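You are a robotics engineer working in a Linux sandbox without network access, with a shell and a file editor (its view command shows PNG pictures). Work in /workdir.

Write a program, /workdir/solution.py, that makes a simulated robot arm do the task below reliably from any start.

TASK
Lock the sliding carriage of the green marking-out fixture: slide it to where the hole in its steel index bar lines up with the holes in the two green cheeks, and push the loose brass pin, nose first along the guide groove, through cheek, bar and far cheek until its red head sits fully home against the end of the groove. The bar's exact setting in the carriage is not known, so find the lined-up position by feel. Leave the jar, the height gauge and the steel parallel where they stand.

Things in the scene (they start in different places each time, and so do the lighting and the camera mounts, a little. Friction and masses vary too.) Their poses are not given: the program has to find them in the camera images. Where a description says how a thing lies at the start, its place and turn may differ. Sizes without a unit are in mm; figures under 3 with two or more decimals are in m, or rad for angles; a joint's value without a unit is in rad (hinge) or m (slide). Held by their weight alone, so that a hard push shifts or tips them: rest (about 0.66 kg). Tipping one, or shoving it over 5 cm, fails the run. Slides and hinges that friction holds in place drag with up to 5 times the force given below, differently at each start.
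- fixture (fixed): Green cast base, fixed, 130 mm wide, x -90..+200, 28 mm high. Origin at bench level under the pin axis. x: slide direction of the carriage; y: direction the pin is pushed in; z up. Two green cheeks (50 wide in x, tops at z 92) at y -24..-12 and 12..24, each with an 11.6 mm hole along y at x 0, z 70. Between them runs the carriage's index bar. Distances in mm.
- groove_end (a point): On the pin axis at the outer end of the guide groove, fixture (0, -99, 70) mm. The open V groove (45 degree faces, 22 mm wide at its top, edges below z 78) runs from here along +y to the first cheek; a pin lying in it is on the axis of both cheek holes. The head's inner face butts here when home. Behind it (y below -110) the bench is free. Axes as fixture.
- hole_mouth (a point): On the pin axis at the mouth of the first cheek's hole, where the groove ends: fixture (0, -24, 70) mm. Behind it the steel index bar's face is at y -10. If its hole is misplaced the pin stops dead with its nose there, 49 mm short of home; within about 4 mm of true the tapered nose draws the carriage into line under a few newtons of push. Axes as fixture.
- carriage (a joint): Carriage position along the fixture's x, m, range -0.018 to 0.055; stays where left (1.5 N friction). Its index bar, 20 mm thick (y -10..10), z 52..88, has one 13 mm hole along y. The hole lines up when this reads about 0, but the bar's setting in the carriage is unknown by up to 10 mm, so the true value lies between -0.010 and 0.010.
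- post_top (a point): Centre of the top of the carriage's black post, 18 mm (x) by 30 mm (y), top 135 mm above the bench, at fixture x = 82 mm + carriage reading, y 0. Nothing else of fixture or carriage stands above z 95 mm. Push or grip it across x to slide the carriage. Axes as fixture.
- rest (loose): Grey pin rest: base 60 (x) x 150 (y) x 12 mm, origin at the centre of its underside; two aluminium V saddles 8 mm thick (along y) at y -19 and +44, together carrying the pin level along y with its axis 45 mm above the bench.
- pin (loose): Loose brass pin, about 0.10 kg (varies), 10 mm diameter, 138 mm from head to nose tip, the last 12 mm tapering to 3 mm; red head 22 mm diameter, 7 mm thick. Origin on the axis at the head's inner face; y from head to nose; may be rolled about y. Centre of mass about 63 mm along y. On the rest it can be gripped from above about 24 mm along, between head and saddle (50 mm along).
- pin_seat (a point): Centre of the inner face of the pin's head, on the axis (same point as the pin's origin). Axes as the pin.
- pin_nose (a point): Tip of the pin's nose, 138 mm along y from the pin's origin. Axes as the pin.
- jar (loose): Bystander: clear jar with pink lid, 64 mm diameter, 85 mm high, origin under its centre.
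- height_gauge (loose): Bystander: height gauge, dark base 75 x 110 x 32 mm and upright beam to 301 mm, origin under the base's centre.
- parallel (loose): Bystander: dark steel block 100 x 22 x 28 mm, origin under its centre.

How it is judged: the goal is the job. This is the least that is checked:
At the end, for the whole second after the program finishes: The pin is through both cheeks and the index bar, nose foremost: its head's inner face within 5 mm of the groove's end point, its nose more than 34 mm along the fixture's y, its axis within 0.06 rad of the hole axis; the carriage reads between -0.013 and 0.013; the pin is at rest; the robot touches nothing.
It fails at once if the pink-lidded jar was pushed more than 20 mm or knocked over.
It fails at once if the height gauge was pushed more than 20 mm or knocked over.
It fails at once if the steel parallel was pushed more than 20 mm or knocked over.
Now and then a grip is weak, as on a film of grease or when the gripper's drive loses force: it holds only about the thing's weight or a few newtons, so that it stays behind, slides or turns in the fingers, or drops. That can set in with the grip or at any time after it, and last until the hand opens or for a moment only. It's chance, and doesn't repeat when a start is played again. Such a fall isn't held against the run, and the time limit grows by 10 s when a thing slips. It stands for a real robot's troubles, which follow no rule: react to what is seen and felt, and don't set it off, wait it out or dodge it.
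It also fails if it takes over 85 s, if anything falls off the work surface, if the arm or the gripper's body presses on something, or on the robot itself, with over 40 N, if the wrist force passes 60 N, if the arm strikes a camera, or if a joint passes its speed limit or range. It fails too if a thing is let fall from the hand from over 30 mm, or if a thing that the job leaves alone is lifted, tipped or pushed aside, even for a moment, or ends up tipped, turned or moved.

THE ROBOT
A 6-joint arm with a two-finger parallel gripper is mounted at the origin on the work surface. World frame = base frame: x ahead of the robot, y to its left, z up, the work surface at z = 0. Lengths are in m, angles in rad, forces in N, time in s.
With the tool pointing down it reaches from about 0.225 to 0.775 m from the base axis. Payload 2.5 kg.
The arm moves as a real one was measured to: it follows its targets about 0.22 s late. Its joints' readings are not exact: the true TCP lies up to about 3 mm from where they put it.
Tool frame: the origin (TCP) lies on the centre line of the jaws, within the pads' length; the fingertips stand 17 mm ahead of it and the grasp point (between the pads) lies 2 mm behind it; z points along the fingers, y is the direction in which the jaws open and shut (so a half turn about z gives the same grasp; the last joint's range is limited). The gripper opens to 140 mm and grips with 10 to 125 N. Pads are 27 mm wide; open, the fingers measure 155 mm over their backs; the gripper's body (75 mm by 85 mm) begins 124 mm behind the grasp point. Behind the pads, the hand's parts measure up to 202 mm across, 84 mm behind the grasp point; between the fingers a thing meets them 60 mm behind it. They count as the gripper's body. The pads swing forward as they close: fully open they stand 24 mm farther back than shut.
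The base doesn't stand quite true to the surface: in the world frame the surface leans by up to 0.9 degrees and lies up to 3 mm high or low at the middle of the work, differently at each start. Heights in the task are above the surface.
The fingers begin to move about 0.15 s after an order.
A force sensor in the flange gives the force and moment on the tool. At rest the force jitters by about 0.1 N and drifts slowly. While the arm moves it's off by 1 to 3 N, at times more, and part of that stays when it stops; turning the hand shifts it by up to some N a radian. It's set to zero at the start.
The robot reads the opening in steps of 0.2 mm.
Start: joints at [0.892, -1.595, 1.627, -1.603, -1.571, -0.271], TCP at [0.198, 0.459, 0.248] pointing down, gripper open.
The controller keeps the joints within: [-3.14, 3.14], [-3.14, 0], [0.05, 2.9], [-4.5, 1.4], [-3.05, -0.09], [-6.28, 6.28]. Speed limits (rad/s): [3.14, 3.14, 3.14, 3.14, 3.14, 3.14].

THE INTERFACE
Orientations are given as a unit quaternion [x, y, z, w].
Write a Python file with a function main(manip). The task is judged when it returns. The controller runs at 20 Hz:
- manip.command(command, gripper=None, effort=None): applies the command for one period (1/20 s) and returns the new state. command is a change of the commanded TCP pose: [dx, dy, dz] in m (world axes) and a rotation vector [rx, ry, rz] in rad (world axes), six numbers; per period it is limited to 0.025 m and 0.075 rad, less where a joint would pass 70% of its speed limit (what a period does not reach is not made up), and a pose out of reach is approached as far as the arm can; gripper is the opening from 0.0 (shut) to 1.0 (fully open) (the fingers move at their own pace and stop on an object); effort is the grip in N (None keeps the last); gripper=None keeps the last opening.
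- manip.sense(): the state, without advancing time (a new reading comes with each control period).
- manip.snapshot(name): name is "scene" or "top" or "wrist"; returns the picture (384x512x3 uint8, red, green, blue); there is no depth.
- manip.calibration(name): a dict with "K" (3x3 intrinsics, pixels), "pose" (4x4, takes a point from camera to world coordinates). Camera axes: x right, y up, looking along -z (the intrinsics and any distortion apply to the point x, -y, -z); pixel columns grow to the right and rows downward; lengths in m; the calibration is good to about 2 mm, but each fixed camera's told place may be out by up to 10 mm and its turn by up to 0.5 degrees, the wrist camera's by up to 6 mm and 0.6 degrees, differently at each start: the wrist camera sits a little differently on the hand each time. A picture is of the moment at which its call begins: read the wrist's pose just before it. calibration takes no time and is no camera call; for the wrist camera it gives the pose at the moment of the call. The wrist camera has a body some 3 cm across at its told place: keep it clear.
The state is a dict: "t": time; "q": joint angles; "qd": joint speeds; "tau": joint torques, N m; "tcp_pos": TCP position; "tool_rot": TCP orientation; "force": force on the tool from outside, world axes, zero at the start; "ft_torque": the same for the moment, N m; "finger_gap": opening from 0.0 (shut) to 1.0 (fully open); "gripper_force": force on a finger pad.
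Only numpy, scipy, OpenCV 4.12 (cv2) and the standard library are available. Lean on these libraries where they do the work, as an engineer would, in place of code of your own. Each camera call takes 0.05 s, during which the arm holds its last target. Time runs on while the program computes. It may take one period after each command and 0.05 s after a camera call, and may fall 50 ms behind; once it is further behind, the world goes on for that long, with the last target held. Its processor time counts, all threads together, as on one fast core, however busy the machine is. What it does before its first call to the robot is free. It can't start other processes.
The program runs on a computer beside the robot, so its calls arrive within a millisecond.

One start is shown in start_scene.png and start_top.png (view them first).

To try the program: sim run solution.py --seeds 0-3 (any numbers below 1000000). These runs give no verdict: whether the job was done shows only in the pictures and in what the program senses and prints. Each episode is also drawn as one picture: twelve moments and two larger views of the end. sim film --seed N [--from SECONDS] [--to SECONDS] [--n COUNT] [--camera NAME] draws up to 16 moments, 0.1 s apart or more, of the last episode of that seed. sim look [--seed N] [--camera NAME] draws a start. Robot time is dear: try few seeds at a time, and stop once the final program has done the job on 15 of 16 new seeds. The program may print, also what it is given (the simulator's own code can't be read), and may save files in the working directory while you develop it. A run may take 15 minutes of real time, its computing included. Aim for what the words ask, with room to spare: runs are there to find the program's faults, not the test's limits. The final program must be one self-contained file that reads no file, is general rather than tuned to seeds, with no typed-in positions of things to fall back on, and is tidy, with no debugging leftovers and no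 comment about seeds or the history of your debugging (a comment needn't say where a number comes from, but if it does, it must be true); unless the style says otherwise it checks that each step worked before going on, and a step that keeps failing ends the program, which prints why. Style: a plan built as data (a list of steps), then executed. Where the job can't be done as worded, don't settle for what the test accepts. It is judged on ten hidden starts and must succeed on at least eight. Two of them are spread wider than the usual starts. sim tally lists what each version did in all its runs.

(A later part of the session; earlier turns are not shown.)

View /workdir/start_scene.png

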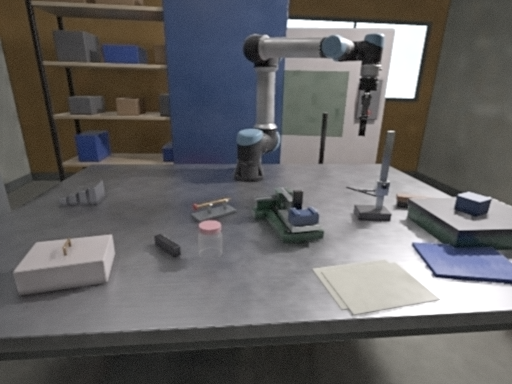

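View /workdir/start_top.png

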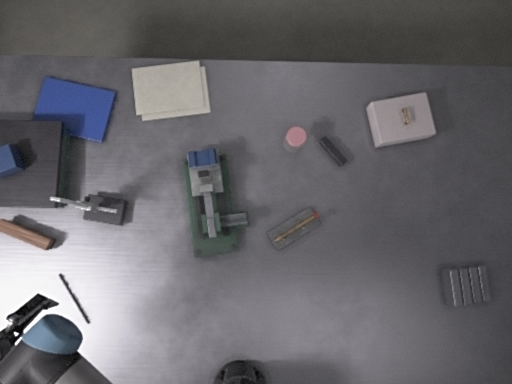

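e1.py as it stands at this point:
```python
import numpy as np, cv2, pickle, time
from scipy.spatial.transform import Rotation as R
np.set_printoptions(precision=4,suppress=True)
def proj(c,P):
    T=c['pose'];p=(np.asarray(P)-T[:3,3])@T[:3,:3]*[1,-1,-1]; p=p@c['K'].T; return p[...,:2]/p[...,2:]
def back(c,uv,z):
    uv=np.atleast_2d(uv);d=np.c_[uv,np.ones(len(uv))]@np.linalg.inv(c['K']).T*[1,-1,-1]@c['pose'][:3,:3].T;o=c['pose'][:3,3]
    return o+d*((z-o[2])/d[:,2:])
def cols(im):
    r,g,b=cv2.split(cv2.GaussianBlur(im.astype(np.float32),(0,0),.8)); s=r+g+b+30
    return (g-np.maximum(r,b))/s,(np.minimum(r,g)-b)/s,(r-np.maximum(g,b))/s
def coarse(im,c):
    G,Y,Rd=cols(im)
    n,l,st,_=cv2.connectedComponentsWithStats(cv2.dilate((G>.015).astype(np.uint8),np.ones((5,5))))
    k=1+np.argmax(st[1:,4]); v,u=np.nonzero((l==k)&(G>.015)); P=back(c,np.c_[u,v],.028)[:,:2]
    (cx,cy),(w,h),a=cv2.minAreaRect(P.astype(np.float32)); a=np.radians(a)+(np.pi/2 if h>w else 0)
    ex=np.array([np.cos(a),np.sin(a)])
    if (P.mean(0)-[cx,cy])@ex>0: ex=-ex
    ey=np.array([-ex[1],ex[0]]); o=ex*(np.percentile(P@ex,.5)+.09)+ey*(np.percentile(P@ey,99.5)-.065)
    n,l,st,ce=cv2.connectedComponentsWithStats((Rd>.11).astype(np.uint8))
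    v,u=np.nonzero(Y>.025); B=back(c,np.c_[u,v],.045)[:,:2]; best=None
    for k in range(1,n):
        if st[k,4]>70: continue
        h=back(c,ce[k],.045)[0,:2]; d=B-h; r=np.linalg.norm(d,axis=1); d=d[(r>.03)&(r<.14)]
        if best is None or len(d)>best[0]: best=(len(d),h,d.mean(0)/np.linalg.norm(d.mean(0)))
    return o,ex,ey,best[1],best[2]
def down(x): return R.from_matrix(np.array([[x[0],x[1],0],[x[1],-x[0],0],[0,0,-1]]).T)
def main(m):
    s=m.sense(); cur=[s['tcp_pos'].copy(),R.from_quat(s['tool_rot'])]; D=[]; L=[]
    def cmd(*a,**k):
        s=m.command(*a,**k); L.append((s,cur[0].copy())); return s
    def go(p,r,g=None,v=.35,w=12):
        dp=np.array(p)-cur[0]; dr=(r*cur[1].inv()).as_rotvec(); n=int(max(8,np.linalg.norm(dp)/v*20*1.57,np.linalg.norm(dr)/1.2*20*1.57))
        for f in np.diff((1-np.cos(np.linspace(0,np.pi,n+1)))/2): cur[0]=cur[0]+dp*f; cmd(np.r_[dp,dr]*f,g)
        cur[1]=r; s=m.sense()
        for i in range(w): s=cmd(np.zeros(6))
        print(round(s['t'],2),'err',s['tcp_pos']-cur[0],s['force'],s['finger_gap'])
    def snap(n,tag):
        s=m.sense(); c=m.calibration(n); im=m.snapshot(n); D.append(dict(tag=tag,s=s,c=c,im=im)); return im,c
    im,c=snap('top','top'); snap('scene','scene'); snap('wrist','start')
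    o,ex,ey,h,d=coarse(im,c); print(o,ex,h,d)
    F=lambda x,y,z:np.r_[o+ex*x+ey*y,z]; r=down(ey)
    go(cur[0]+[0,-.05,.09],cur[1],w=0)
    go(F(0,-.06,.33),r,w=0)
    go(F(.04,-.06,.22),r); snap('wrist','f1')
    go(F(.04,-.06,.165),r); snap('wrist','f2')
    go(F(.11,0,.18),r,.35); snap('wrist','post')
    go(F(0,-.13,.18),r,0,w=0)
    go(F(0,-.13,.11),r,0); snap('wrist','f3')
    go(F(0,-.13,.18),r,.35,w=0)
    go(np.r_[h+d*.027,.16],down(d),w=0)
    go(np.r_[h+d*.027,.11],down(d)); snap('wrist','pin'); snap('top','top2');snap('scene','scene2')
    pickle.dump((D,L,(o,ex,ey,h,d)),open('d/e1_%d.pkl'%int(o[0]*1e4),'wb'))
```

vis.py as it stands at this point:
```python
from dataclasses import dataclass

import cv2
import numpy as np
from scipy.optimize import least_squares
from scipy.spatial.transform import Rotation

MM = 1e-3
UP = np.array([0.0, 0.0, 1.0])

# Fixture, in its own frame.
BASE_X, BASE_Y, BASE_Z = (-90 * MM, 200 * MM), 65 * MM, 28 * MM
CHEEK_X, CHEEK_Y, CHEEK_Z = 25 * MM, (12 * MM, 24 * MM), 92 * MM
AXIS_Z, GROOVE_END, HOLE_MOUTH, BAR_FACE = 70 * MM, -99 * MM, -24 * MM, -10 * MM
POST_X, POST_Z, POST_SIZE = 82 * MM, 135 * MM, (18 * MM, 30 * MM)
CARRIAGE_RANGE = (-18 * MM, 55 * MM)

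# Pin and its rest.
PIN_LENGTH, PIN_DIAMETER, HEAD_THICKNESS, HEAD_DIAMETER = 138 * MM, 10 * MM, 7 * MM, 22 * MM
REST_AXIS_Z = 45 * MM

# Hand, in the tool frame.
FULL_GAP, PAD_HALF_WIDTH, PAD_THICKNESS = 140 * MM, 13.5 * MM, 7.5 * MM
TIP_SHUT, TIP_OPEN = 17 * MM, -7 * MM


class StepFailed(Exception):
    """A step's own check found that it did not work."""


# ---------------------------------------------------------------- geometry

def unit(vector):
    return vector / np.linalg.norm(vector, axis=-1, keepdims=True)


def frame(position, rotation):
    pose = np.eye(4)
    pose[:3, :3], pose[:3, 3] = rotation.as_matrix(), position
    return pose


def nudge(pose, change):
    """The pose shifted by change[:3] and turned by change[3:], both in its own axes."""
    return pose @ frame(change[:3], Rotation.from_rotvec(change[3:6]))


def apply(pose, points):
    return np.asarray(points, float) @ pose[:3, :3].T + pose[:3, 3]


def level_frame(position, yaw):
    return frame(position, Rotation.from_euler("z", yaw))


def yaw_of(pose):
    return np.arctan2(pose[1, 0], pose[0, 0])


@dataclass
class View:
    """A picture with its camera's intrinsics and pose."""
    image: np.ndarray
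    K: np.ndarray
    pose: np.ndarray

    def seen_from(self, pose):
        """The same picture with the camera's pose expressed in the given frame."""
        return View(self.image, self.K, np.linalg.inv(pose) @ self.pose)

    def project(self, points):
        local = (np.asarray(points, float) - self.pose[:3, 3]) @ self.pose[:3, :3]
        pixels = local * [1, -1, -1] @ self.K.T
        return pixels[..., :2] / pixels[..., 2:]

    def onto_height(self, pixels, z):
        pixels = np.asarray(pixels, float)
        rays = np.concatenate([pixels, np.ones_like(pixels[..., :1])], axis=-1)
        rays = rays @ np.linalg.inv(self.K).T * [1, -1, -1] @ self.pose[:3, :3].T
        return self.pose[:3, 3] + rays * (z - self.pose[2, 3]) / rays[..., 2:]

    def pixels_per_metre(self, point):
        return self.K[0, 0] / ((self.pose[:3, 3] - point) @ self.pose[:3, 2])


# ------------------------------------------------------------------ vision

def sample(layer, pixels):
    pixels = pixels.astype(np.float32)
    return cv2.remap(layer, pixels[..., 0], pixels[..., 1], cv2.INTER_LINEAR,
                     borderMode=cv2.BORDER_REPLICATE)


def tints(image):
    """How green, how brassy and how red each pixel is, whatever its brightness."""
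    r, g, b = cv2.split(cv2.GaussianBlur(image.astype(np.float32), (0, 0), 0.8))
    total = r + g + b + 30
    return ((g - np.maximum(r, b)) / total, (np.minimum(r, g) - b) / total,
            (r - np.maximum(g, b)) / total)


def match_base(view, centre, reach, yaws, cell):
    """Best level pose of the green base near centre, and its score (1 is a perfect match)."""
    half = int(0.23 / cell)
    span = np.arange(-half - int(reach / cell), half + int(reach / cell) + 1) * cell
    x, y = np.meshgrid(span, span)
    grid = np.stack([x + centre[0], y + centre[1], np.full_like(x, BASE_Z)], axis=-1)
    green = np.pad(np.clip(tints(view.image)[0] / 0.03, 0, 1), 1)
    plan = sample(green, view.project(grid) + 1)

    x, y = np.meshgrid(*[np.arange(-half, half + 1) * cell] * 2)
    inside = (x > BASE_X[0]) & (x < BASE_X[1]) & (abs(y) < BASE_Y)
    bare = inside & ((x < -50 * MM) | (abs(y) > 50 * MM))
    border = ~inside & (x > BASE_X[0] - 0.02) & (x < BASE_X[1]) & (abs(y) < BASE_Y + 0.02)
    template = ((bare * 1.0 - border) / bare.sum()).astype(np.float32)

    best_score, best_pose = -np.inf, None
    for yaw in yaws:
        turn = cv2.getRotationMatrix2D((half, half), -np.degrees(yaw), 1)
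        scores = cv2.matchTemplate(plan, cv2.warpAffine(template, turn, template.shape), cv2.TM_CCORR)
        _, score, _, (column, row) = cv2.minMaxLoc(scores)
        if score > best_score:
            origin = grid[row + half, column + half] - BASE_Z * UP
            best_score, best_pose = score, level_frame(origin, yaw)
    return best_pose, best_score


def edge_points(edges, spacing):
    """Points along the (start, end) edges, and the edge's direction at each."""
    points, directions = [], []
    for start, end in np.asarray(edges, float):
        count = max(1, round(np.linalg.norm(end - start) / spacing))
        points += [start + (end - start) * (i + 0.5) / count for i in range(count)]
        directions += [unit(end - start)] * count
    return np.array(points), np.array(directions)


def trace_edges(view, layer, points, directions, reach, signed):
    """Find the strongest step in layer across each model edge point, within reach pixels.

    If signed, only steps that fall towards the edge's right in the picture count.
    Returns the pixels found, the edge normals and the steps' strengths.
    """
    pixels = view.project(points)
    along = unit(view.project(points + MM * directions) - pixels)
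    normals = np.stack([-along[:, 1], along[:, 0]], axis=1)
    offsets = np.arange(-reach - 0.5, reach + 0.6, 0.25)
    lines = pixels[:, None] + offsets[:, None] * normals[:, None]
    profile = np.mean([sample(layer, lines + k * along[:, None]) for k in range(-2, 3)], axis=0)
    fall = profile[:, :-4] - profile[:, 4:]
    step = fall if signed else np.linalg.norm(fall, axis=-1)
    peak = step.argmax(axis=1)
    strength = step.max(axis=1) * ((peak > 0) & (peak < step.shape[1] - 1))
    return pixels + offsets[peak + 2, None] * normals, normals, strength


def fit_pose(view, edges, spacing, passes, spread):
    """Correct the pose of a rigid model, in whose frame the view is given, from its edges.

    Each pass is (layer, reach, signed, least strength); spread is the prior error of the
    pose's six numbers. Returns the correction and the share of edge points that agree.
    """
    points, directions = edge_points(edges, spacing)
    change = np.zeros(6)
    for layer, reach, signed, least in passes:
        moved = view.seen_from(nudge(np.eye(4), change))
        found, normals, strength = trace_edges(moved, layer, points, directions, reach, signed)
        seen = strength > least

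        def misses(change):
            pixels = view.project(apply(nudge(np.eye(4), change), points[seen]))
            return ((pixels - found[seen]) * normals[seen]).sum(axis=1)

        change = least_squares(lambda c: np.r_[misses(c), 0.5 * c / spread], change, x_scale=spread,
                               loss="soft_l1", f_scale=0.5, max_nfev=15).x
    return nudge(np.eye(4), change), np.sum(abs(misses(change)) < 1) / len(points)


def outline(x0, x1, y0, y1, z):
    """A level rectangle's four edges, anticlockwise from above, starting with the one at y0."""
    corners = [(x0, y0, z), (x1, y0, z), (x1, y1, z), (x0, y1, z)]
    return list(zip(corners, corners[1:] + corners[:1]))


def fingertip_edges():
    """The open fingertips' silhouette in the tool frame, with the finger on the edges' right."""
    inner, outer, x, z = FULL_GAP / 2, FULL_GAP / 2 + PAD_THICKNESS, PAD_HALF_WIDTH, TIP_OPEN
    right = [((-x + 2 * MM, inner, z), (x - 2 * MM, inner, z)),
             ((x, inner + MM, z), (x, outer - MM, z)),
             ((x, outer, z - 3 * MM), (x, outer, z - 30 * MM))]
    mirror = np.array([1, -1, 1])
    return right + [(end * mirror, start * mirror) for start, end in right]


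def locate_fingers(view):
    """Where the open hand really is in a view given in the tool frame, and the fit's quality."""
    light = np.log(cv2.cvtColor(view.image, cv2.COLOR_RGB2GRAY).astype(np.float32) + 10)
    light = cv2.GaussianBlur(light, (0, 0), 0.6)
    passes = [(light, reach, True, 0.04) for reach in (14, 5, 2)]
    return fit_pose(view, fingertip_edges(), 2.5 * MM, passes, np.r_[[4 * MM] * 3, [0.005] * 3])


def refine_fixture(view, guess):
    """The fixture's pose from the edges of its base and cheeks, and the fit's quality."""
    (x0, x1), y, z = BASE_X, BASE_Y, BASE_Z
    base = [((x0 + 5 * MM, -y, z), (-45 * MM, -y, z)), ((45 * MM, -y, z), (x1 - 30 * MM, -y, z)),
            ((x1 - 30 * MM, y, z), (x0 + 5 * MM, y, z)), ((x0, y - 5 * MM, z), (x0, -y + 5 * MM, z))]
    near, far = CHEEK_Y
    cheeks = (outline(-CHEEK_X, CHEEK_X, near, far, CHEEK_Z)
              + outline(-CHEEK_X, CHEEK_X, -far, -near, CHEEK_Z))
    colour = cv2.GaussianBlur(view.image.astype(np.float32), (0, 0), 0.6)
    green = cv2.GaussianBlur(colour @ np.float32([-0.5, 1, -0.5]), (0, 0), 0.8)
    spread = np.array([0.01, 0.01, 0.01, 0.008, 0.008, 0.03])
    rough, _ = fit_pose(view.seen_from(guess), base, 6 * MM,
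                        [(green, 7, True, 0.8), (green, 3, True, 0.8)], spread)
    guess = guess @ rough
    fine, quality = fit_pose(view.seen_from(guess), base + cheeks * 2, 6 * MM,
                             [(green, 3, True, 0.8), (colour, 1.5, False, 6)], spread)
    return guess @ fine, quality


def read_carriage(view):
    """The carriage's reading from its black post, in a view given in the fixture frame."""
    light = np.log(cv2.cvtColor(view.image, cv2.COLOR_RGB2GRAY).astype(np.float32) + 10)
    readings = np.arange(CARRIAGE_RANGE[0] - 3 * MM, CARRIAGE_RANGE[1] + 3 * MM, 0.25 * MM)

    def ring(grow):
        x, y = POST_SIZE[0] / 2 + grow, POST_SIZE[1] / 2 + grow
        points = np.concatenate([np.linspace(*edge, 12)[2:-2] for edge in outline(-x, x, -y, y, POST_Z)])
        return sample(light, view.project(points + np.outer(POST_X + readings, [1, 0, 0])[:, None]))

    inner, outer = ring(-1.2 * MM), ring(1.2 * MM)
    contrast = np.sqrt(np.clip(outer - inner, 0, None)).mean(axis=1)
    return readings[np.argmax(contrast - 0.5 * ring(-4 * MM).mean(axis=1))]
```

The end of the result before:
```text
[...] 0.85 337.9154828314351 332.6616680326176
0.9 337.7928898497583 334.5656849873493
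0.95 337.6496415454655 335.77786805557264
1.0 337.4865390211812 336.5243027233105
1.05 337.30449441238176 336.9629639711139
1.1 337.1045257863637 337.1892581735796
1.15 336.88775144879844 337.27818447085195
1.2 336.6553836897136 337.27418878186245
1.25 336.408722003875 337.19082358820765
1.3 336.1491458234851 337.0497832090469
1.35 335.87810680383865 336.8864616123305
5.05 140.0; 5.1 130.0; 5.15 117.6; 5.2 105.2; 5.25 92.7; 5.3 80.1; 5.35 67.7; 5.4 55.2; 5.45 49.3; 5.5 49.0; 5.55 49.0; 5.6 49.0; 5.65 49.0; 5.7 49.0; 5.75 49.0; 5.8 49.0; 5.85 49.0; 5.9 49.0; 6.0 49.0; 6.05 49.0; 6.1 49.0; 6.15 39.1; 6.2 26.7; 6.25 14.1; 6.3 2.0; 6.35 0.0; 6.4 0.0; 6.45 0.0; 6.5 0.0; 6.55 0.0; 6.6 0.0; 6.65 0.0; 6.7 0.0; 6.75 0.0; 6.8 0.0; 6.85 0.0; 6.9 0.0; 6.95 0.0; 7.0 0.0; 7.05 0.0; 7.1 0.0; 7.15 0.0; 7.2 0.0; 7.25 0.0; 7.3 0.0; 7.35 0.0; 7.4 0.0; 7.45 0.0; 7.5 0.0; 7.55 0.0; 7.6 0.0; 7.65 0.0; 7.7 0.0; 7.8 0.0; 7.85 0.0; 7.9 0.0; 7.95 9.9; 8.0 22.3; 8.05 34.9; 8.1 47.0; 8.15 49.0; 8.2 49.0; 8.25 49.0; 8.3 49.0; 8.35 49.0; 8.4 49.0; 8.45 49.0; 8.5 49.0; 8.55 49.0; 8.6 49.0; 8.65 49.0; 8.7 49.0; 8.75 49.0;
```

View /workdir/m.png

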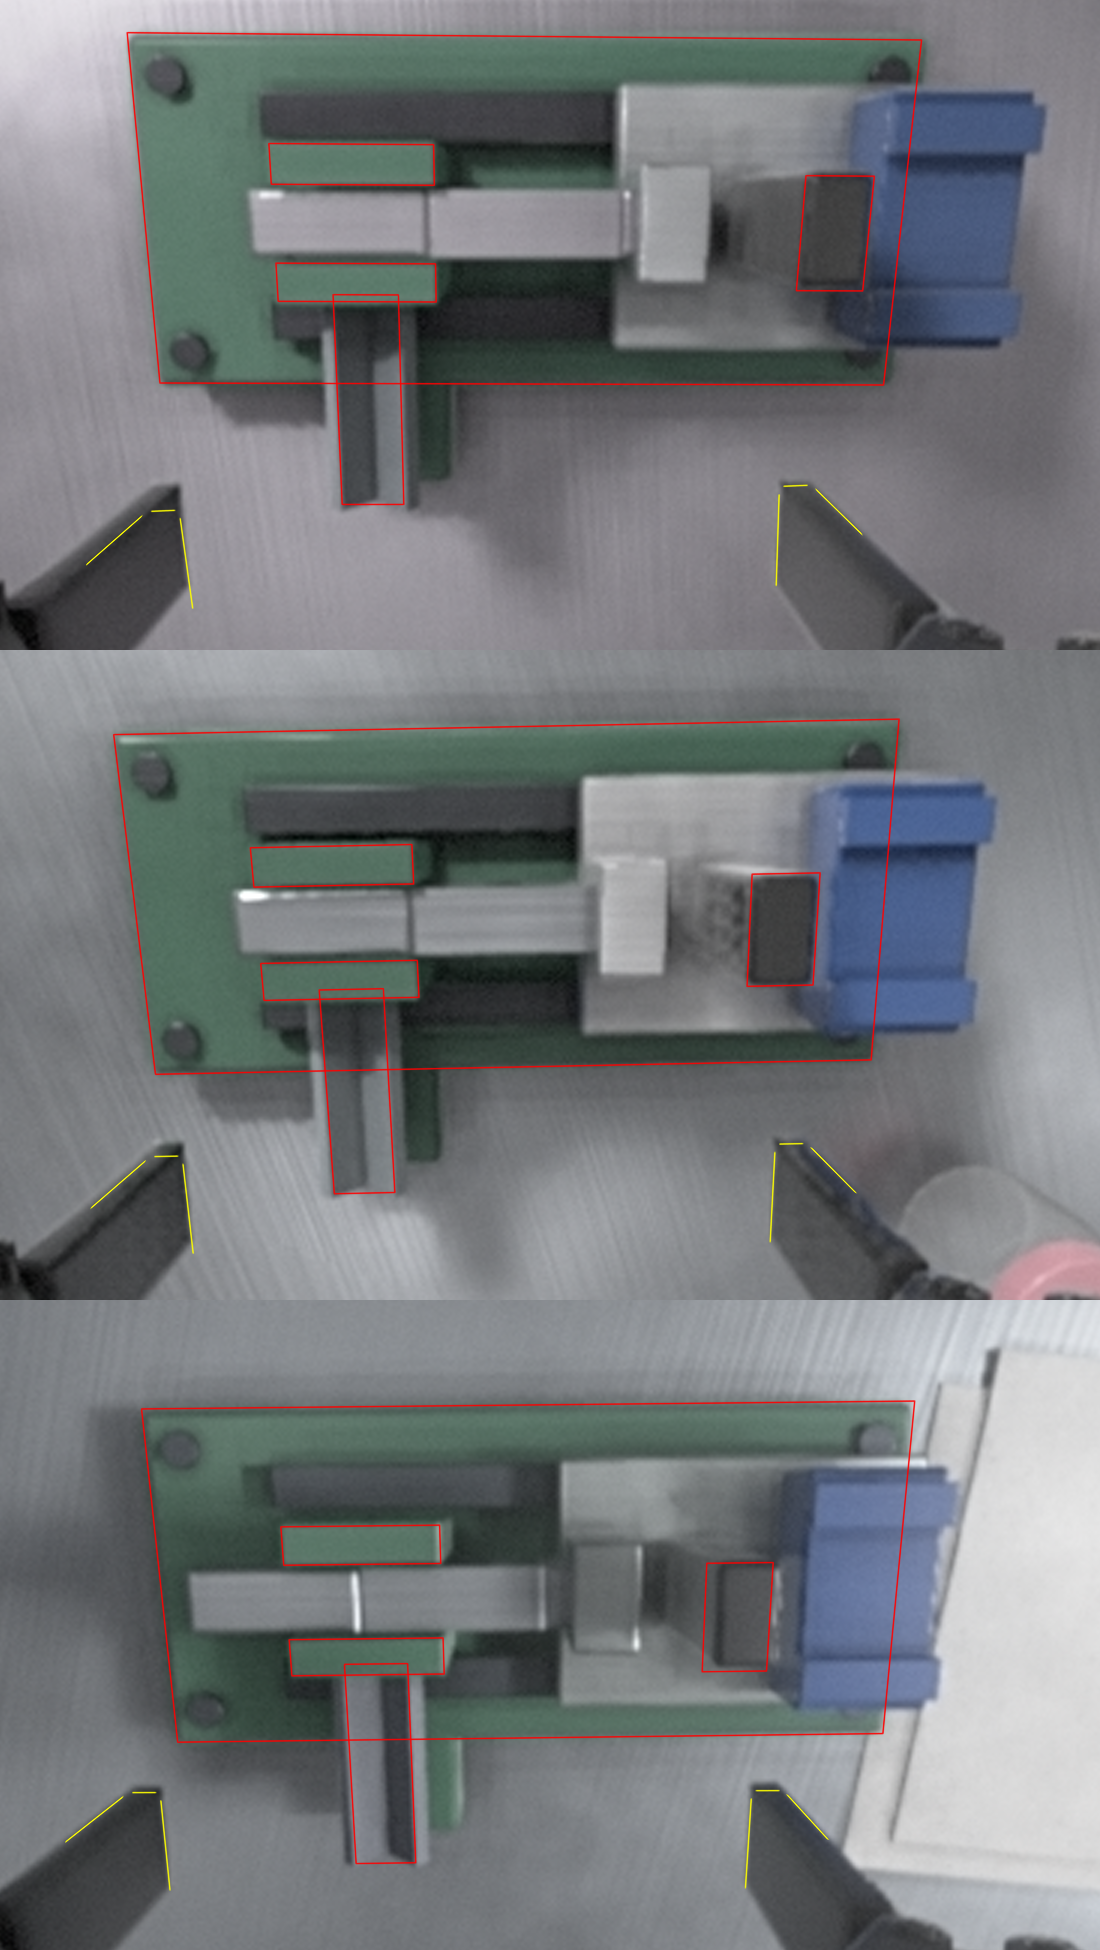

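```bash
cd /workdir; python3 - <<'E'
s=open('e1.py').read()
a=s.index("    go(F(.04,-.06,.22)")
s=s[:a]+'''    for i,(x,y,z,yaw,tx,ty) in enumerate([(.04,-.06,.22,0,0,0),(.04,-.06,.165,0,0,0),(.12,-.1,.18,0,0,0),(-.06,-.03,.18,0,0,0),(0,-.12,.15,0,0,0),(.09,-.05,.18,45,0,0),(.11,0,.18,90,0,0),(0,-.05,.18,-45,0,0),(-.03,0,.18,-90,0,0),(.04,-.05,.18,0,20,0),(.04,-.07,.19,0,0,20),(.04,-.07,.19,0,0,-20),(.04,-.07,.18,0,-12,0)]):
        go(F(x,y,z),R.from_rotvec(np.radians(np.r_[ex*tx+ey*ty,yaw]))*r); snap('wrist','c%d'%i)
    go(F(-.15,-.1,.18),r,0,w=0); go(F(-.15,-.1,.032),r,0)
    f0=m.sense()['force']
    for i in range(200):
        cur[0]=cur[0]-[0,0,.0003]; s=cmd([0,0,-.0003,0,0,0])
        if s['force'][2]-f0[2]>3: break
    for i in range(14):
        print(cur[0][2]*1e3,s['tcp_pos'][2]*1e3,s['force']-f0); s=cmd(np.zeros(6))
    go(F(-.15,-.1,.1),r,0)
    pickle.dump((D,L,(o,ex,ey,h,d)),open('d/e2_%d.pkl'%int(o[0]*1e4),'wb'))
'''
open('e2.py','w').write(s)
E
sim run e2.py --seeds 2,3 | cut -c1-200|grep -v err
```

```text
seed 2: stopped at 29.40 s: the force at the wrist passed 60 N (29.4 s)
  peaks (forces smoothed over 0.04 s; joint_speed as a share of its limit): {'wrist_N': 60.04, 'joint_speed': 0.49}
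  printed:
    [0.5414 0.0667] [ 0.97   -0.2432] [ 0.5992 -0.3343] [-0.529   0.8486]
    16.0999999999999 17.522364518600334 [-5.0876  1.6294 15.3673]
    16.0999999999999 17.457883653078984 [-10.4197   2.8984  26.9045]
    16.0999999999999 17.403859962938622 [-14.6211   3.9635  36.691 ]
    16.0999999999999 17.367739998119596 [-17.6091   4.6609  43.0866]
    16.0999999999999 17.348087779266013 [-19.5713   5.2854  47.6892]
    16.0999999999999 17.329878334331696 [-20.794    5.6333  50.4728]
    16.0999999999999 17.3299792598163 [-21.7962   5.9075  52.4566]
    16.0999999999999 17.323620581613525 [-22.5021   5.92    53.7157]
    16.0999999999999 17.316057422342478 [-22.8936   6.0073  54.1143]
    16.0999999999999 17.3159471235553 [-23.1179   5.8177  54.8256]
    16.0999999999999 17.321317048184596 [-23.3527   6.1933  55.2445]
seed 3: stopped at 29.53 s: the force at the wrist passed 60 N (29.53 s)
  peaks (forces smoothed over 0.04 s; joint_speed as a share of its limit): {'wrist_N': 60.03, 'joint_speed': 0.46}
  printed:
    [0.4176 0.1045] [0.9985 0.0555] [ 0.3824 -0.348 ] [0.0105 0.9999]
    10.699999999999898 12.144610055168691 [-5.5087  3.2412 17.0137]
    10.699999999999898 12.070680083327318 [-11.9333   6.7757  33.5132]
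    10.699999999999898 12.026232996623504 [-17.1423   9.5648  46.6995]
    10.699999999999898 11.987405413637939 [-21.1964  11.4884  56.0896]
seed 2 drawn, picture: /workdir/pics/film_9_2.png
seed 3 drawn, picture: /workdir/pics/film_9_3.png
2 run
```

```bash
cd /workdir; python3 - <<'E'
s=open('e2.py').read()
a=s.index("    go(F(-.15,-.1,.18)")
s=s[:a]+'''    pickle.dump((D,L,(o,ex,ey,h,d)),open('d/e2_%d.pkl'%int(o[0]*1e4),'wb'))
    go(F(-.15,-.1,.18),r,0,w=0); go(F(-.15,-.1,.026),r,0)
    f0=m.sense()['force']
    for i in range(200):
        cur[0]=cur[0]-[0,0,.0002]; s=cmd([0,0,-.0002,0,0,0])
        if s['force'][2]-f0[2]>2: break
    for i in range(8):
        print(cur[0][2]*1e3,s['tcp_pos'][2]*1e3,s['force']-f0); dz=.005*(i==0); cur[0]=cur[0]+[0,0,dz]; s=cmd([0,0,dz,0,0,0])
'''
open('e2.py','w').write(s)
E
sim run e2.py --seeds 2,3 | cut -c1-200|grep -v err
python3 -c "
import pickle,glob,cv2,numpy as np
f=sorted(glob.glob('d/e2*'))[0]
D=pickle.load(open(f,'rb'))[0]; im=[d['im'][...,::-1] for d in D if d['tag'][0]=='c'][1:]
cv2.imwrite('m.png',np.vstack([np.hstack(im[i*3:i*3+3]) for i in range(4)]))"
```

View /workdir/m.png

```text
seed 2: ran (30.25 s)
  peaks (forces smoothed over 0.04 s; joint_speed as a share of its limit): {'wrist_N': 15.53, 'joint_speed': 0.49}
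  printed:
    [0.5414 0.0667] [ 0.97   -0.2432] [ 0.5992 -0.3343] [-0.529   0.8486]
    16.600000000000055 17.56581145173634 [-3.7712  1.107  10.2568]
    21.60000000000006 17.514736808804923 [-6.6749  1.8986 17.3261]
    21.60000000000006 17.652582529734552 [-1.4424  0.5639  2.4411]
    21.60000000000006 18.274455322337857 [ 0.3549 -0.3151 -0.1088]
    21.60000000000006 19.14755183223934 [ 0.196   0.5228 -0.3008]
    21.60000000000006 19.894915848526374 [0.2563 0.0458 0.1241]
    21.60000000000006 20.454036603805893 [0.2097 0.4986 0.2134]
    21.60000000000006 20.846254851874658 [-0.1667  0.5461 -0.1127]
seed 3: ran (31.15 s)
  peaks (forces smoothed over 0.04 s; joint_speed as a share of its limit): {'wrist_N': 9.05, 'joint_speed': 0.46}
  printed:
    [0.4176 0.1045] [0.9985 0.0555] [ 0.3824 -0.348 ] [0.0105 0.9999]
    11.400000000000048 12.271462692243777 [-0.0881  0.627   2.5639]
    16.40000000000005 12.18613936564877 [-3.2059  2.2521 11.0294]
    16.40000000000005 12.356050561206299 [-0.6714  0.2164  0.384 ]
    16.40000000000005 13.028640205045145 [ 0.1588  0.3163 -0.4652]
    16.40000000000005 13.933347513861712 [ 0.2353  0.1338 -0.6017]
    16.40000000000005 14.69363658769049 [ 0.4759  0.1626 -0.3133]
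    16.40000000000005 15.247937359012896 [ 0.6052  0.2116 -0.2465]
    16.40000000000005 15.639778099608547 [-0.1652  0.2664 -0.1461]
seed 2 drawn, picture: /workdir/pics/film_11_2.png
seed 3 drawn, picture: /workdir/pics/film_11_3.png
2 run
```

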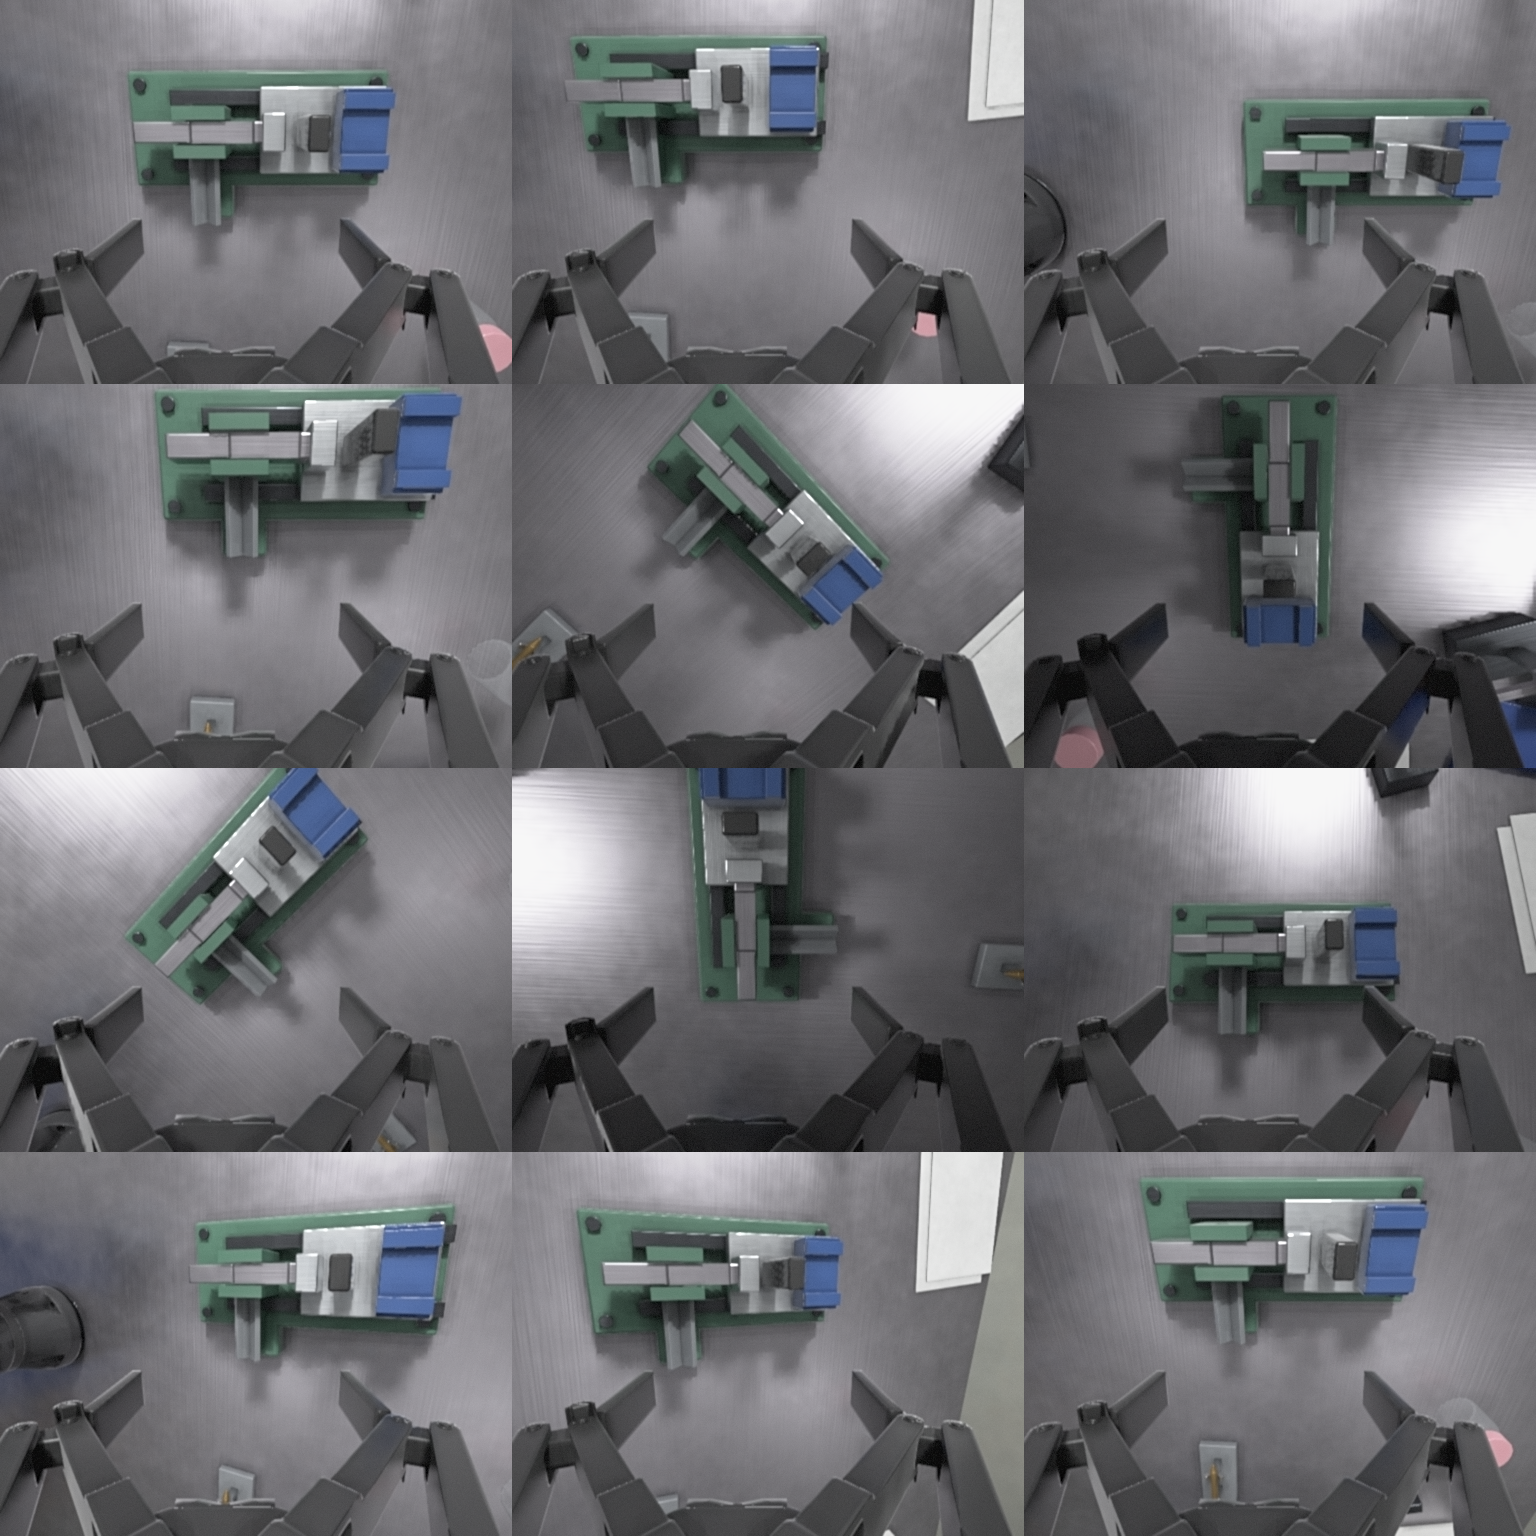

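```bash
cd /workdir; cat > a3.py <<'E'
import pickle,glob,time
from vis import *
np.set_printoptions(precision=2,suppress=True,linewidth=160)
V=lambda d:View(d['im'],d['c']['K'],d['c']['pose'])
T=lambda d:frame(d['s']['tcp_pos'],Rotation.from_quat(d['s']['tool_rot']))
rows=[];out=[]
for f in sorted(glob.glob('d/e2*')):
  D,L,(o,ex,*_)=pickle.load(open(f,'rb')); D=[d for d in D if d['tag'][0]=='c']
  P0=level_frame(np.r_[o,0],np.arctan2(ex[1],ex[0])); obs=[]
  (x0, x1), y, z = BASE_X, BASE_Y, BASE_Z
  base = [((x0 + 5 * MM, -y, z), (-45 * MM, -y, z)), ((45 * MM, -y, z), (x1 - 30 * MM, -y, z)),((x1 - 30 * MM, y, z), (x0 + 5 * MM, y, z)), ((x0, y - 5 * MM, z), (x0, -y + 5 * MM, z))]
  ch=outline(-.025,.025,.012,.024,.092)+outline(-.025,.025,-.024,-.012,.092)
  pts,dr=edge_points(base+ch*2,.006); inw=np.cross(UP,dr); isb=pts[:,2]<.05
  for d in D:
    v=V(d); P,sc=match_base(v,P0[:3,3],.04,yaw_of(P0)+np.radians(np.arange(-6,7,1.5)),.003); P,q=refine_fixture(v,P)
    col=cv2.GaussianBlur(v.image.astype(np.float32),(0,0),.6)
    fo,n,st=trace_edges(v.seen_from(P),col,pts,dr,1.5,False); k=(st>6)&(fo[:,1]>4)
    obs.append((T(d),k,fo[k],n[k]))
  M0=np.linalg.inv(T(D[0]))@D[0]['c']['pose']; K=D[0]['c']['K']
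  def res(x):
    M=frame(x[:3]*MM,Rotation.identity())@nudge(M0,np.r_[0,0,0,np.radians(x[3:6])]); F=nudge(P0,np.r_[x[6:9]*MM,np.radians(x[9:12])]); r=[]
    Q=pts+inw*np.where(isb,x[16],x[17])[:,None]*MM
    for Tt,k,fo,n in obs:
      p=apply(np.linalg.inv(Tt@M)@F,Q[k])*[1,-1,-1]; p=p[:,:2]/p[:,2:]; p=p*(1+x[15]*(p**2).sum(1,keepdims=True))
      p=p*(K[0,0]+x[12])+K[:2,2]+x[13:15]; r.append(((p-fo)*n).sum(1))
    return np.concatenate(r)
  for free in ([],[15],[12,15],[12,13,14,15]):
    idx=list(range(12))+free+[16,17]
    def ff(y): x=np.zeros(18); x[idx]=y; return res(x)
    s=least_squares(ff,np.zeros(len(idx)),loss='soft_l1',f_scale=.3); x=np.zeros(18); x[idx]=s.x
    print(f,'mount',x[:6],'fix',x[6:12],'intr',x[12:15],round(x[15],3),x[16:],'med',np.median(abs(s.fun)).round(3),round(s.cost,1))
    if free==[12,15]: xs=x
  avg=np.mean([d['im'] for d in D],0).astype(np.uint8); out.append((avg,xs,M0,K))
  rows.append(np.hstack([cv2.resize(avg[205:285,a:a+80,::-1],None,fx=8,fy=8,interpolation=cv2.INTER_CUBIC) for a in(85,325)]))
  x=xs;M=frame(x[:3]*MM,Rotation.identity())@nudge(M0,np.r_[0,0,0,np.radians(x[3:6])])
  for a,off in((85,0),(325,640)):
   for q in [(sx*.0135,sy*yy,zz) for sx in(-1,1) for sy in(-1,1) for yy in(.07,.0775) for zz in(-.007,-.037)]:
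      p=apply(np.linalg.inv(M),q)*[1,-1,-1]; p=p[:2]/p[2]; p=p*(1+x[15]*(p**2).sum())*(K[0,0]+x[12])+K[:2,2]
      if a<p[0]<a+80: cv2.circle(rows[-1],(int((p[0]-a)*8+4+off),int((p[1]-205)*8+4)),3,(0,0,255),-1)
cv2.imwrite('m.png',np.vstack(rows)); pickle.dump(out,open('d/ba.pk','wb'))
E
python3 a3.py
```

View /workdir/m.png

```text
d/e2_4175.pkl mount [ 0.55  0.07  2.56  0.03 -0.02 -0.37] fix [-0.99 12.31 -3.78  0.61 -0.8  -0.24] intr [0. 0. 0.] 0.0 [ 0.72 -0.12] med 0.296 127.0
d/e2_4175.pkl mount [ 0.67 -0.02  2.89 -0.   -0.03 -0.36] fix [-0.99 12.29 -3.79  0.61 -0.8  -0.24] intr [0. 0. 0.] -0.004 [ 0.71 -0.11] med 0.295 126.7
d/e2_4175.pkl mount [ 0.6  -0.1   3.91 -0.04 -0.05 -0.35] fix [-1.03 12.3  -3.82  0.63 -0.78 -0.23] intr [-1.01  0.    0.  ] -0.005 [ 0.66 -0.12] med 0.295 126.5
d/e2_4175.pkl mount [ 0.61  0.05  3.18 -0.16 -0.15 -0.36] fix [-1.   12.31 -3.8   0.63 -0.79 -0.23] intr [-0.42  0.68  0.76] -0.007 [ 0.69 -0.11] med 0.298 126.4
d/e2_5413.pkl mount [ 4.91  0.33 -1.49 -0.06  0.43  0.05] fix [-9.27  0.35  0.92  1.26 -0.45  0.32] intr [0. 0. 0.] 0.0 [ 0.81 -0.24] med 0.32 132.1
d/e2_5413.pkl mount [ 5.37  0.04 -0.56 -0.17  0.38  0.03] fix [-9.32  0.3   0.83  1.22 -0.41  0.31] intr [0. 0. 0.] -0.01 [ 0.81 -0.23] med 0.32 129.4
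d/e2_5413.pkl mount [ 5.12 -0.14  1.34 -0.21  0.35  0.04] fix [-9.36  0.31  0.8   1.24 -0.38  0.32] intr [-1.96  0.    0.  ] -0.011 [ 0.72 -0.23] med 0.321 129.0
d/e2_5413.pkl mount [ 5.16 -0.64  4.96  0.33  0.6   0.06] fix [-9.44  0.27  0.92  1.23 -0.34  0.32] intr [-4.97 -1.73 -3.62] -0.004 [ 0.63 -0.22] med 0.313 127.0
```

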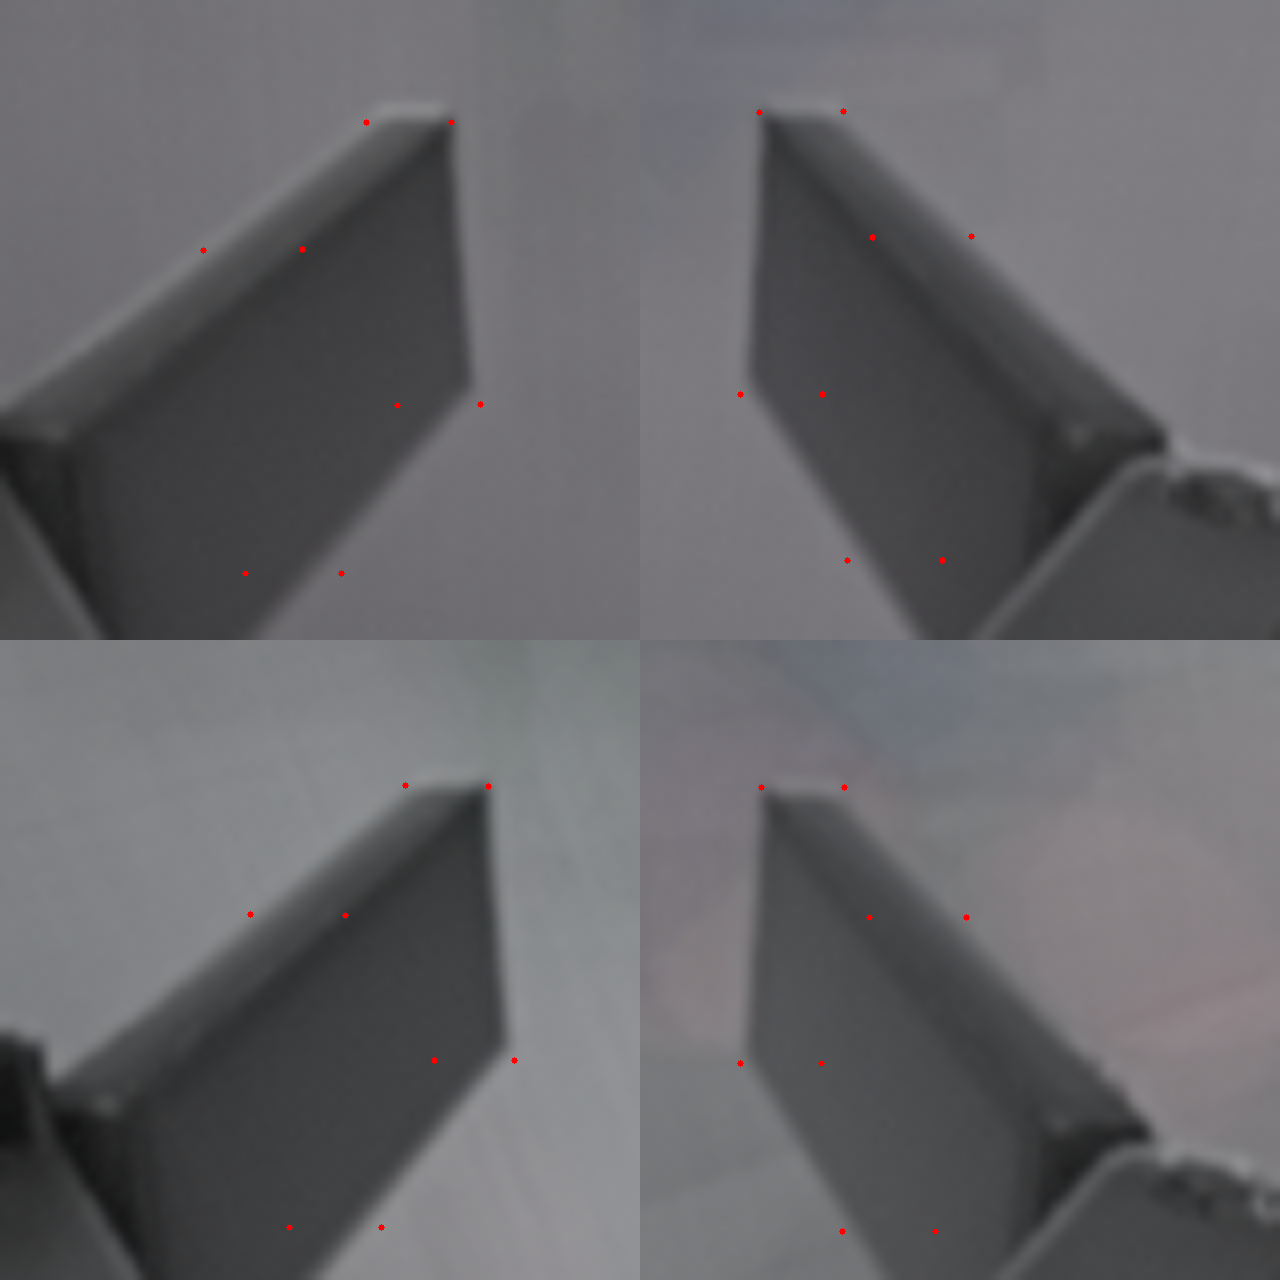

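```bash
cd /workdir; python3 - <<'E'
s=open('vis.py').read()
a=s.index("def fingertip_edges"); b=s.index("def refine_fixture")
s=s[:a]+'''def fingertip_edges():
    """The open fingertips' silhouette in the tool frame, with the finger on the edges' right."""
    inner, outer = FULL_GAP / 2 + EDGE_ROUNDING, FULL_GAP / 2 + PAD_THICKNESS - EDGE_ROUNDING
    x, tip, back = PAD_HALF_WIDTH - EDGE_ROUNDING, TIP_OPEN, TIP_OPEN - 30 * MM
    right = [((-x, inner, back), (-x, inner, tip - 3 * MM)),
             ((-x + 2 * MM, inner, tip), (x - 2 * MM, inner, tip)),
             ((x, inner + MM, tip), (x, outer - MM, tip)),
             ((x, outer, tip - 3 * MM), (x, outer, back))]
    mirror = np.array([1, -1, 1])
    return right + [(end * mirror, start * mirror) for start, end in right]


def locate_fingers(view):
    """Where the open hand really is in a view given in the tool frame, and the fit's quality."""
    grey = cv2.GaussianBlur(cv2.cvtColor(view.image, cv2.COLOR_RGB2GRAY).astype(np.float32), (0, 0), 0.6)
    points, directions = edge_points(fingertip_edges(), 2.5 * MM)
    normals = edge_normals(view, points, directions)
    steps = np.arange(-10, 10.1) * MM
    shifts = np.stack(np.meshgrid(steps, steps, steps[2:-2:2]), axis=-1).reshape(-1, 3)
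    pixels = view.project(points + shifts[:, None])
    contrast = sample(grey, pixels - 1.5 * normals) - sample(grey, pixels + 1.5 * normals)
    rough = level_frame(shifts[np.clip(contrast, 0, 50).mean(axis=1).argmax()], 0)
    fine, quality = fit_pose(view.seen_from(rough), fingertip_edges(), 2.5 * MM,
                             [(grey, 3, True, 3), (grey, 2, True, 3)], np.r_[[4 * MM] * 3, [0.003] * 3])
    return rough @ fine, quality


'''+s[b:]
s=s.replace('''def trace_edges(''','''def edge_normals(view, points, directions):
    """Unit vectors in the picture that point to the right of the edges."""
    along = unit(view.project(points + MM * directions) - view.project(points))
    return np.stack([-along[:, 1], along[:, 0]], axis=1)


def trace_edges(''').replace('''    pixels = view.project(points)
    along = unit(view.project(points + MM * directions) - pixels)
    normals = np.stack([-along[:, 1], along[:, 0]], axis=1)
''','''    pixels, normals = view.project(points), edge_normals(view, points, directions)
    along = normals[:, ::-1] * [1, -1]
''').replace("TIP_SHUT, TIP_OPEN = 17 * MM, -7 * MM","TIP_SHUT, TIP_OPEN = 17 * MM, -7 * MM\nEDGE_ROUNDING = 0.6 * MM  # by how much the outlines of pads and base look smaller")
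s=s.replace("    (x0, x1), y, z = BASE_X, BASE_Y, BASE_Z\n","    x0, x1, y, z = BASE_X[0] + EDGE_ROUNDING, BASE_X[1], BASE_Y - EDGE_ROUNDING, BASE_Z\n")
open('vis.py','w').write(s)
E
cat > a4.py <<'E'
import pickle,glob,time
from vis import *
np.set_printoptions(precision=2,suppress=True,linewidth=160)
V=lambda d:View(d['im'],d['c']['K'],d['c']['pose'])
T=lambda d:frame(d['s']['tcp_pos'],Rotation.from_quat(d['s']['tool_rot']))
BA={'4175':([.55,.07,2.56,.03,-.02,-.37],[-0.99,12.31,-3.78,0.61,-0.8,-0.24]),'5413':([4.91,.33,-1.49,-.06,.43,.05],[-9.27,0.35,0.92,1.26,-0.45,0.32])}
for f in sorted(glob.glob('d/e[12]*')):
  D,L,(o,ex,*_)=pickle.load(open(f,'rb')); print(f); P0=level_frame(np.r_[o,0],np.arctan2(ex[1],ex[0]))
  if f[5:9] in BA:
    x,y=map(np.array,BA[f[5:9]]); M0=np.linalg.inv(T(D[2]))@D[2]['c']['pose'];M=frame(x[:3]*MM,Rotation.identity())@nudge(M0,np.r_[0,0,0,np.radians(x[3:6])])
    C=M0@np.linalg.inv(M); print('  BA',C[:3,3]*1e3,Rotation.from_matrix(C[:3,:3]).as_rotvec(degrees=True)); F=nudge(P0,np.r_[y[:3]*MM,np.radians(y[3:])]); print('  BAfix',apply(F,[0,-.06,.07])*1e3,Rotation.from_matrix(F[:3,:3]).as_euler('xyz',degrees=True))
  for d in D[2:8]:
    if d['s']['finger_gap']<.99: continue
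    t=time.process_time();C,q=locate_fingers(V(d).seen_from(T(d))); print('    ',d['tag'],C[:3,3]*1e3,Rotation.from_matrix(C[:3,:3]).as_rotvec(degrees=True),round(q,2),round(time.process_time()-t,3),end=' ')
    if d['tag']!='start':
      v=V(d); v.pose=T(d)@v.seen_from(T(d)@C).pose
      P,sc=match_base(v,P0[:3,3],.04,yaw_of(P0)+np.radians(np.arange(-6,7,1.5)),.003); P2,q=refine_fixture(v,P)
      print(apply(P2,[0,-.06,.07])*1e3,Rotation.from_matrix(P2[:3,:3]).as_euler('xyz',degrees=True),round(q,2),round(read_carriage(v.seen_from(P2))*1e3,1),end='')
    print()
E
python3 a4.py
```

```text
d/e1_5027.pkl
     start [-1.09  2.12 -4.6 ] [ 0.08  0.02 -0.19] 0.76 0.037 
     f1 [-0.82  2.15 -4.23] [ 0.1   0.01 -0.47] 0.98 0.025 [498.11  44.4   70.42] [ 0.12  0.64 -4.17] 0.84 50.3
     f2 [-0.94  2.23 -4.21] [ 0.17 -0.03 -0.3 ] 1.0 0.024 [497.71  44.48  69.73] [ 0.54  0.49 -4.29] 0.91 50.8
d/e1_5322.pkl
     start [-3.31  1.43 -2.29] [-0.02 -0.03  0.06] 0.8 0.025 
     f1 [-4.22  1.75 -1.68] [ 0.08  0.03 -0.32] 0.67 0.024 [506.89 -15.5   70.  ] [  0.47   0.18 -16.35] 0.56 45.3
     f2 [-3.95  2.   -1.66] [ 0.57 -0.08 -0.28] 0.74 0.026 [508.68 -15.81  70.68] [  0.45  -0.38 -16.04] 0.7 45.0
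d/e1_5696.pkl
     start [-2.88 -3.99 -0.92] [ 0.1  -0.01 -0.23] 0.88 0.025 
     f1 [-2.64 -3.99 -0.57] [ 0.06  0.01 -0.35] 1.0 0.025 [595.75 125.78  69.63] [ 0.34  0.32 15.76] 0.77 26.3
     f2 [-2.6  -3.97 -0.42] [ 0.06  0.   -0.3 ] 1.0 0.025 [595.56 125.7   69.09] [ 0.45  0.11 15.73] 0.81 26.3
d/e2_4175.pkl
  BA [-0.72  0.04 -2.62] [ 0.11 -0.03 -0.35]
  BAfix [418.07  56.02  65.57] [ 0.61 -0.8   2.94]
     start [-0.76  0.11 -2.92] [ 0.12  0.03 -0.11] 0.65 0.025 
     c0 [-0.43  0.22 -2.41] [ 0.14 -0.04 -0.21] 0.98 0.025 [417.35  55.56  64.53] [ 0.85 -0.59  2.85] 0.85 22.5
     c1 [-0.38  0.31 -2.67] [ 0.15 -0.06 -0.15] 1.0 0.027 [417.97  55.5   65.15] [ 0.72 -0.85  3.15] 0.79 22.8
     c2 [-0.33  0.14 -2.68] [ 0.12 -0.03 -0.15] 1.0 0.025 [418.07  55.16  65.16] [ 0.54 -1.38  3.26] 0.65 23.8
     c3 [-0.9   0.21 -2.27] [ 0.02  0.01 -0.01] 0.85 0.025 [417.28  56.7   68.41] [ 0.79 -0.69  3.17] 0.76 19.8
     c4 [-0.3   0.2  -2.46] [ 0.1  -0.04 -0.3 ] 0.98 0.026 [417.96  55.47  65.7 ] [-0.05 -0.96  3.11] 0.81 22.8
d/e2_5413.pkl
  BA [-4.7   1.3   1.65] [-0.43  0.06 -0.05]
  BAfix [517.31   9.65  69.58] [  1.26  -0.45 -13.76]
     start [-5.76  1.38  1.1 ] [0.05 0.02 0.01] 0.8 0.025 
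     c0 [-5.05  1.65  1.04] [-0.09 -0.02  0.33] 1.0 0.024 [517.76   9.65  68.12] [  0.91  -0.55 -13.  ] 0.67 38.3
     c1 [-4.94  1.77  1.15] [-0.07 -0.04  0.5 ] 0.95 0.026 [517.48   9.51  67.85] [  1.59  -0.59 -13.27] 0.64 37.8
     c2 [-4.5   1.42  1.76] [-0.05 -0.01  0.19] 0.89 0.025 [516.04   9.28  65.3 ] [  1.08  -0.77 -13.57] 0.51 40.0
     c3 [-5.49  1.47  1.53] [-0.12  0.01  0.35] 0.95 0.025 [518.    11.11  70.16] [  2.19  -0.61 -13.53] 0.89 36.3
     c4 [-4.81  1.49  1.4 ] [-0.2  -0.01  0.13] 1.0 0.026 [517.4    9.86  68.76] [  0.59  -0.52 -13.49] 0.68 38.0
```

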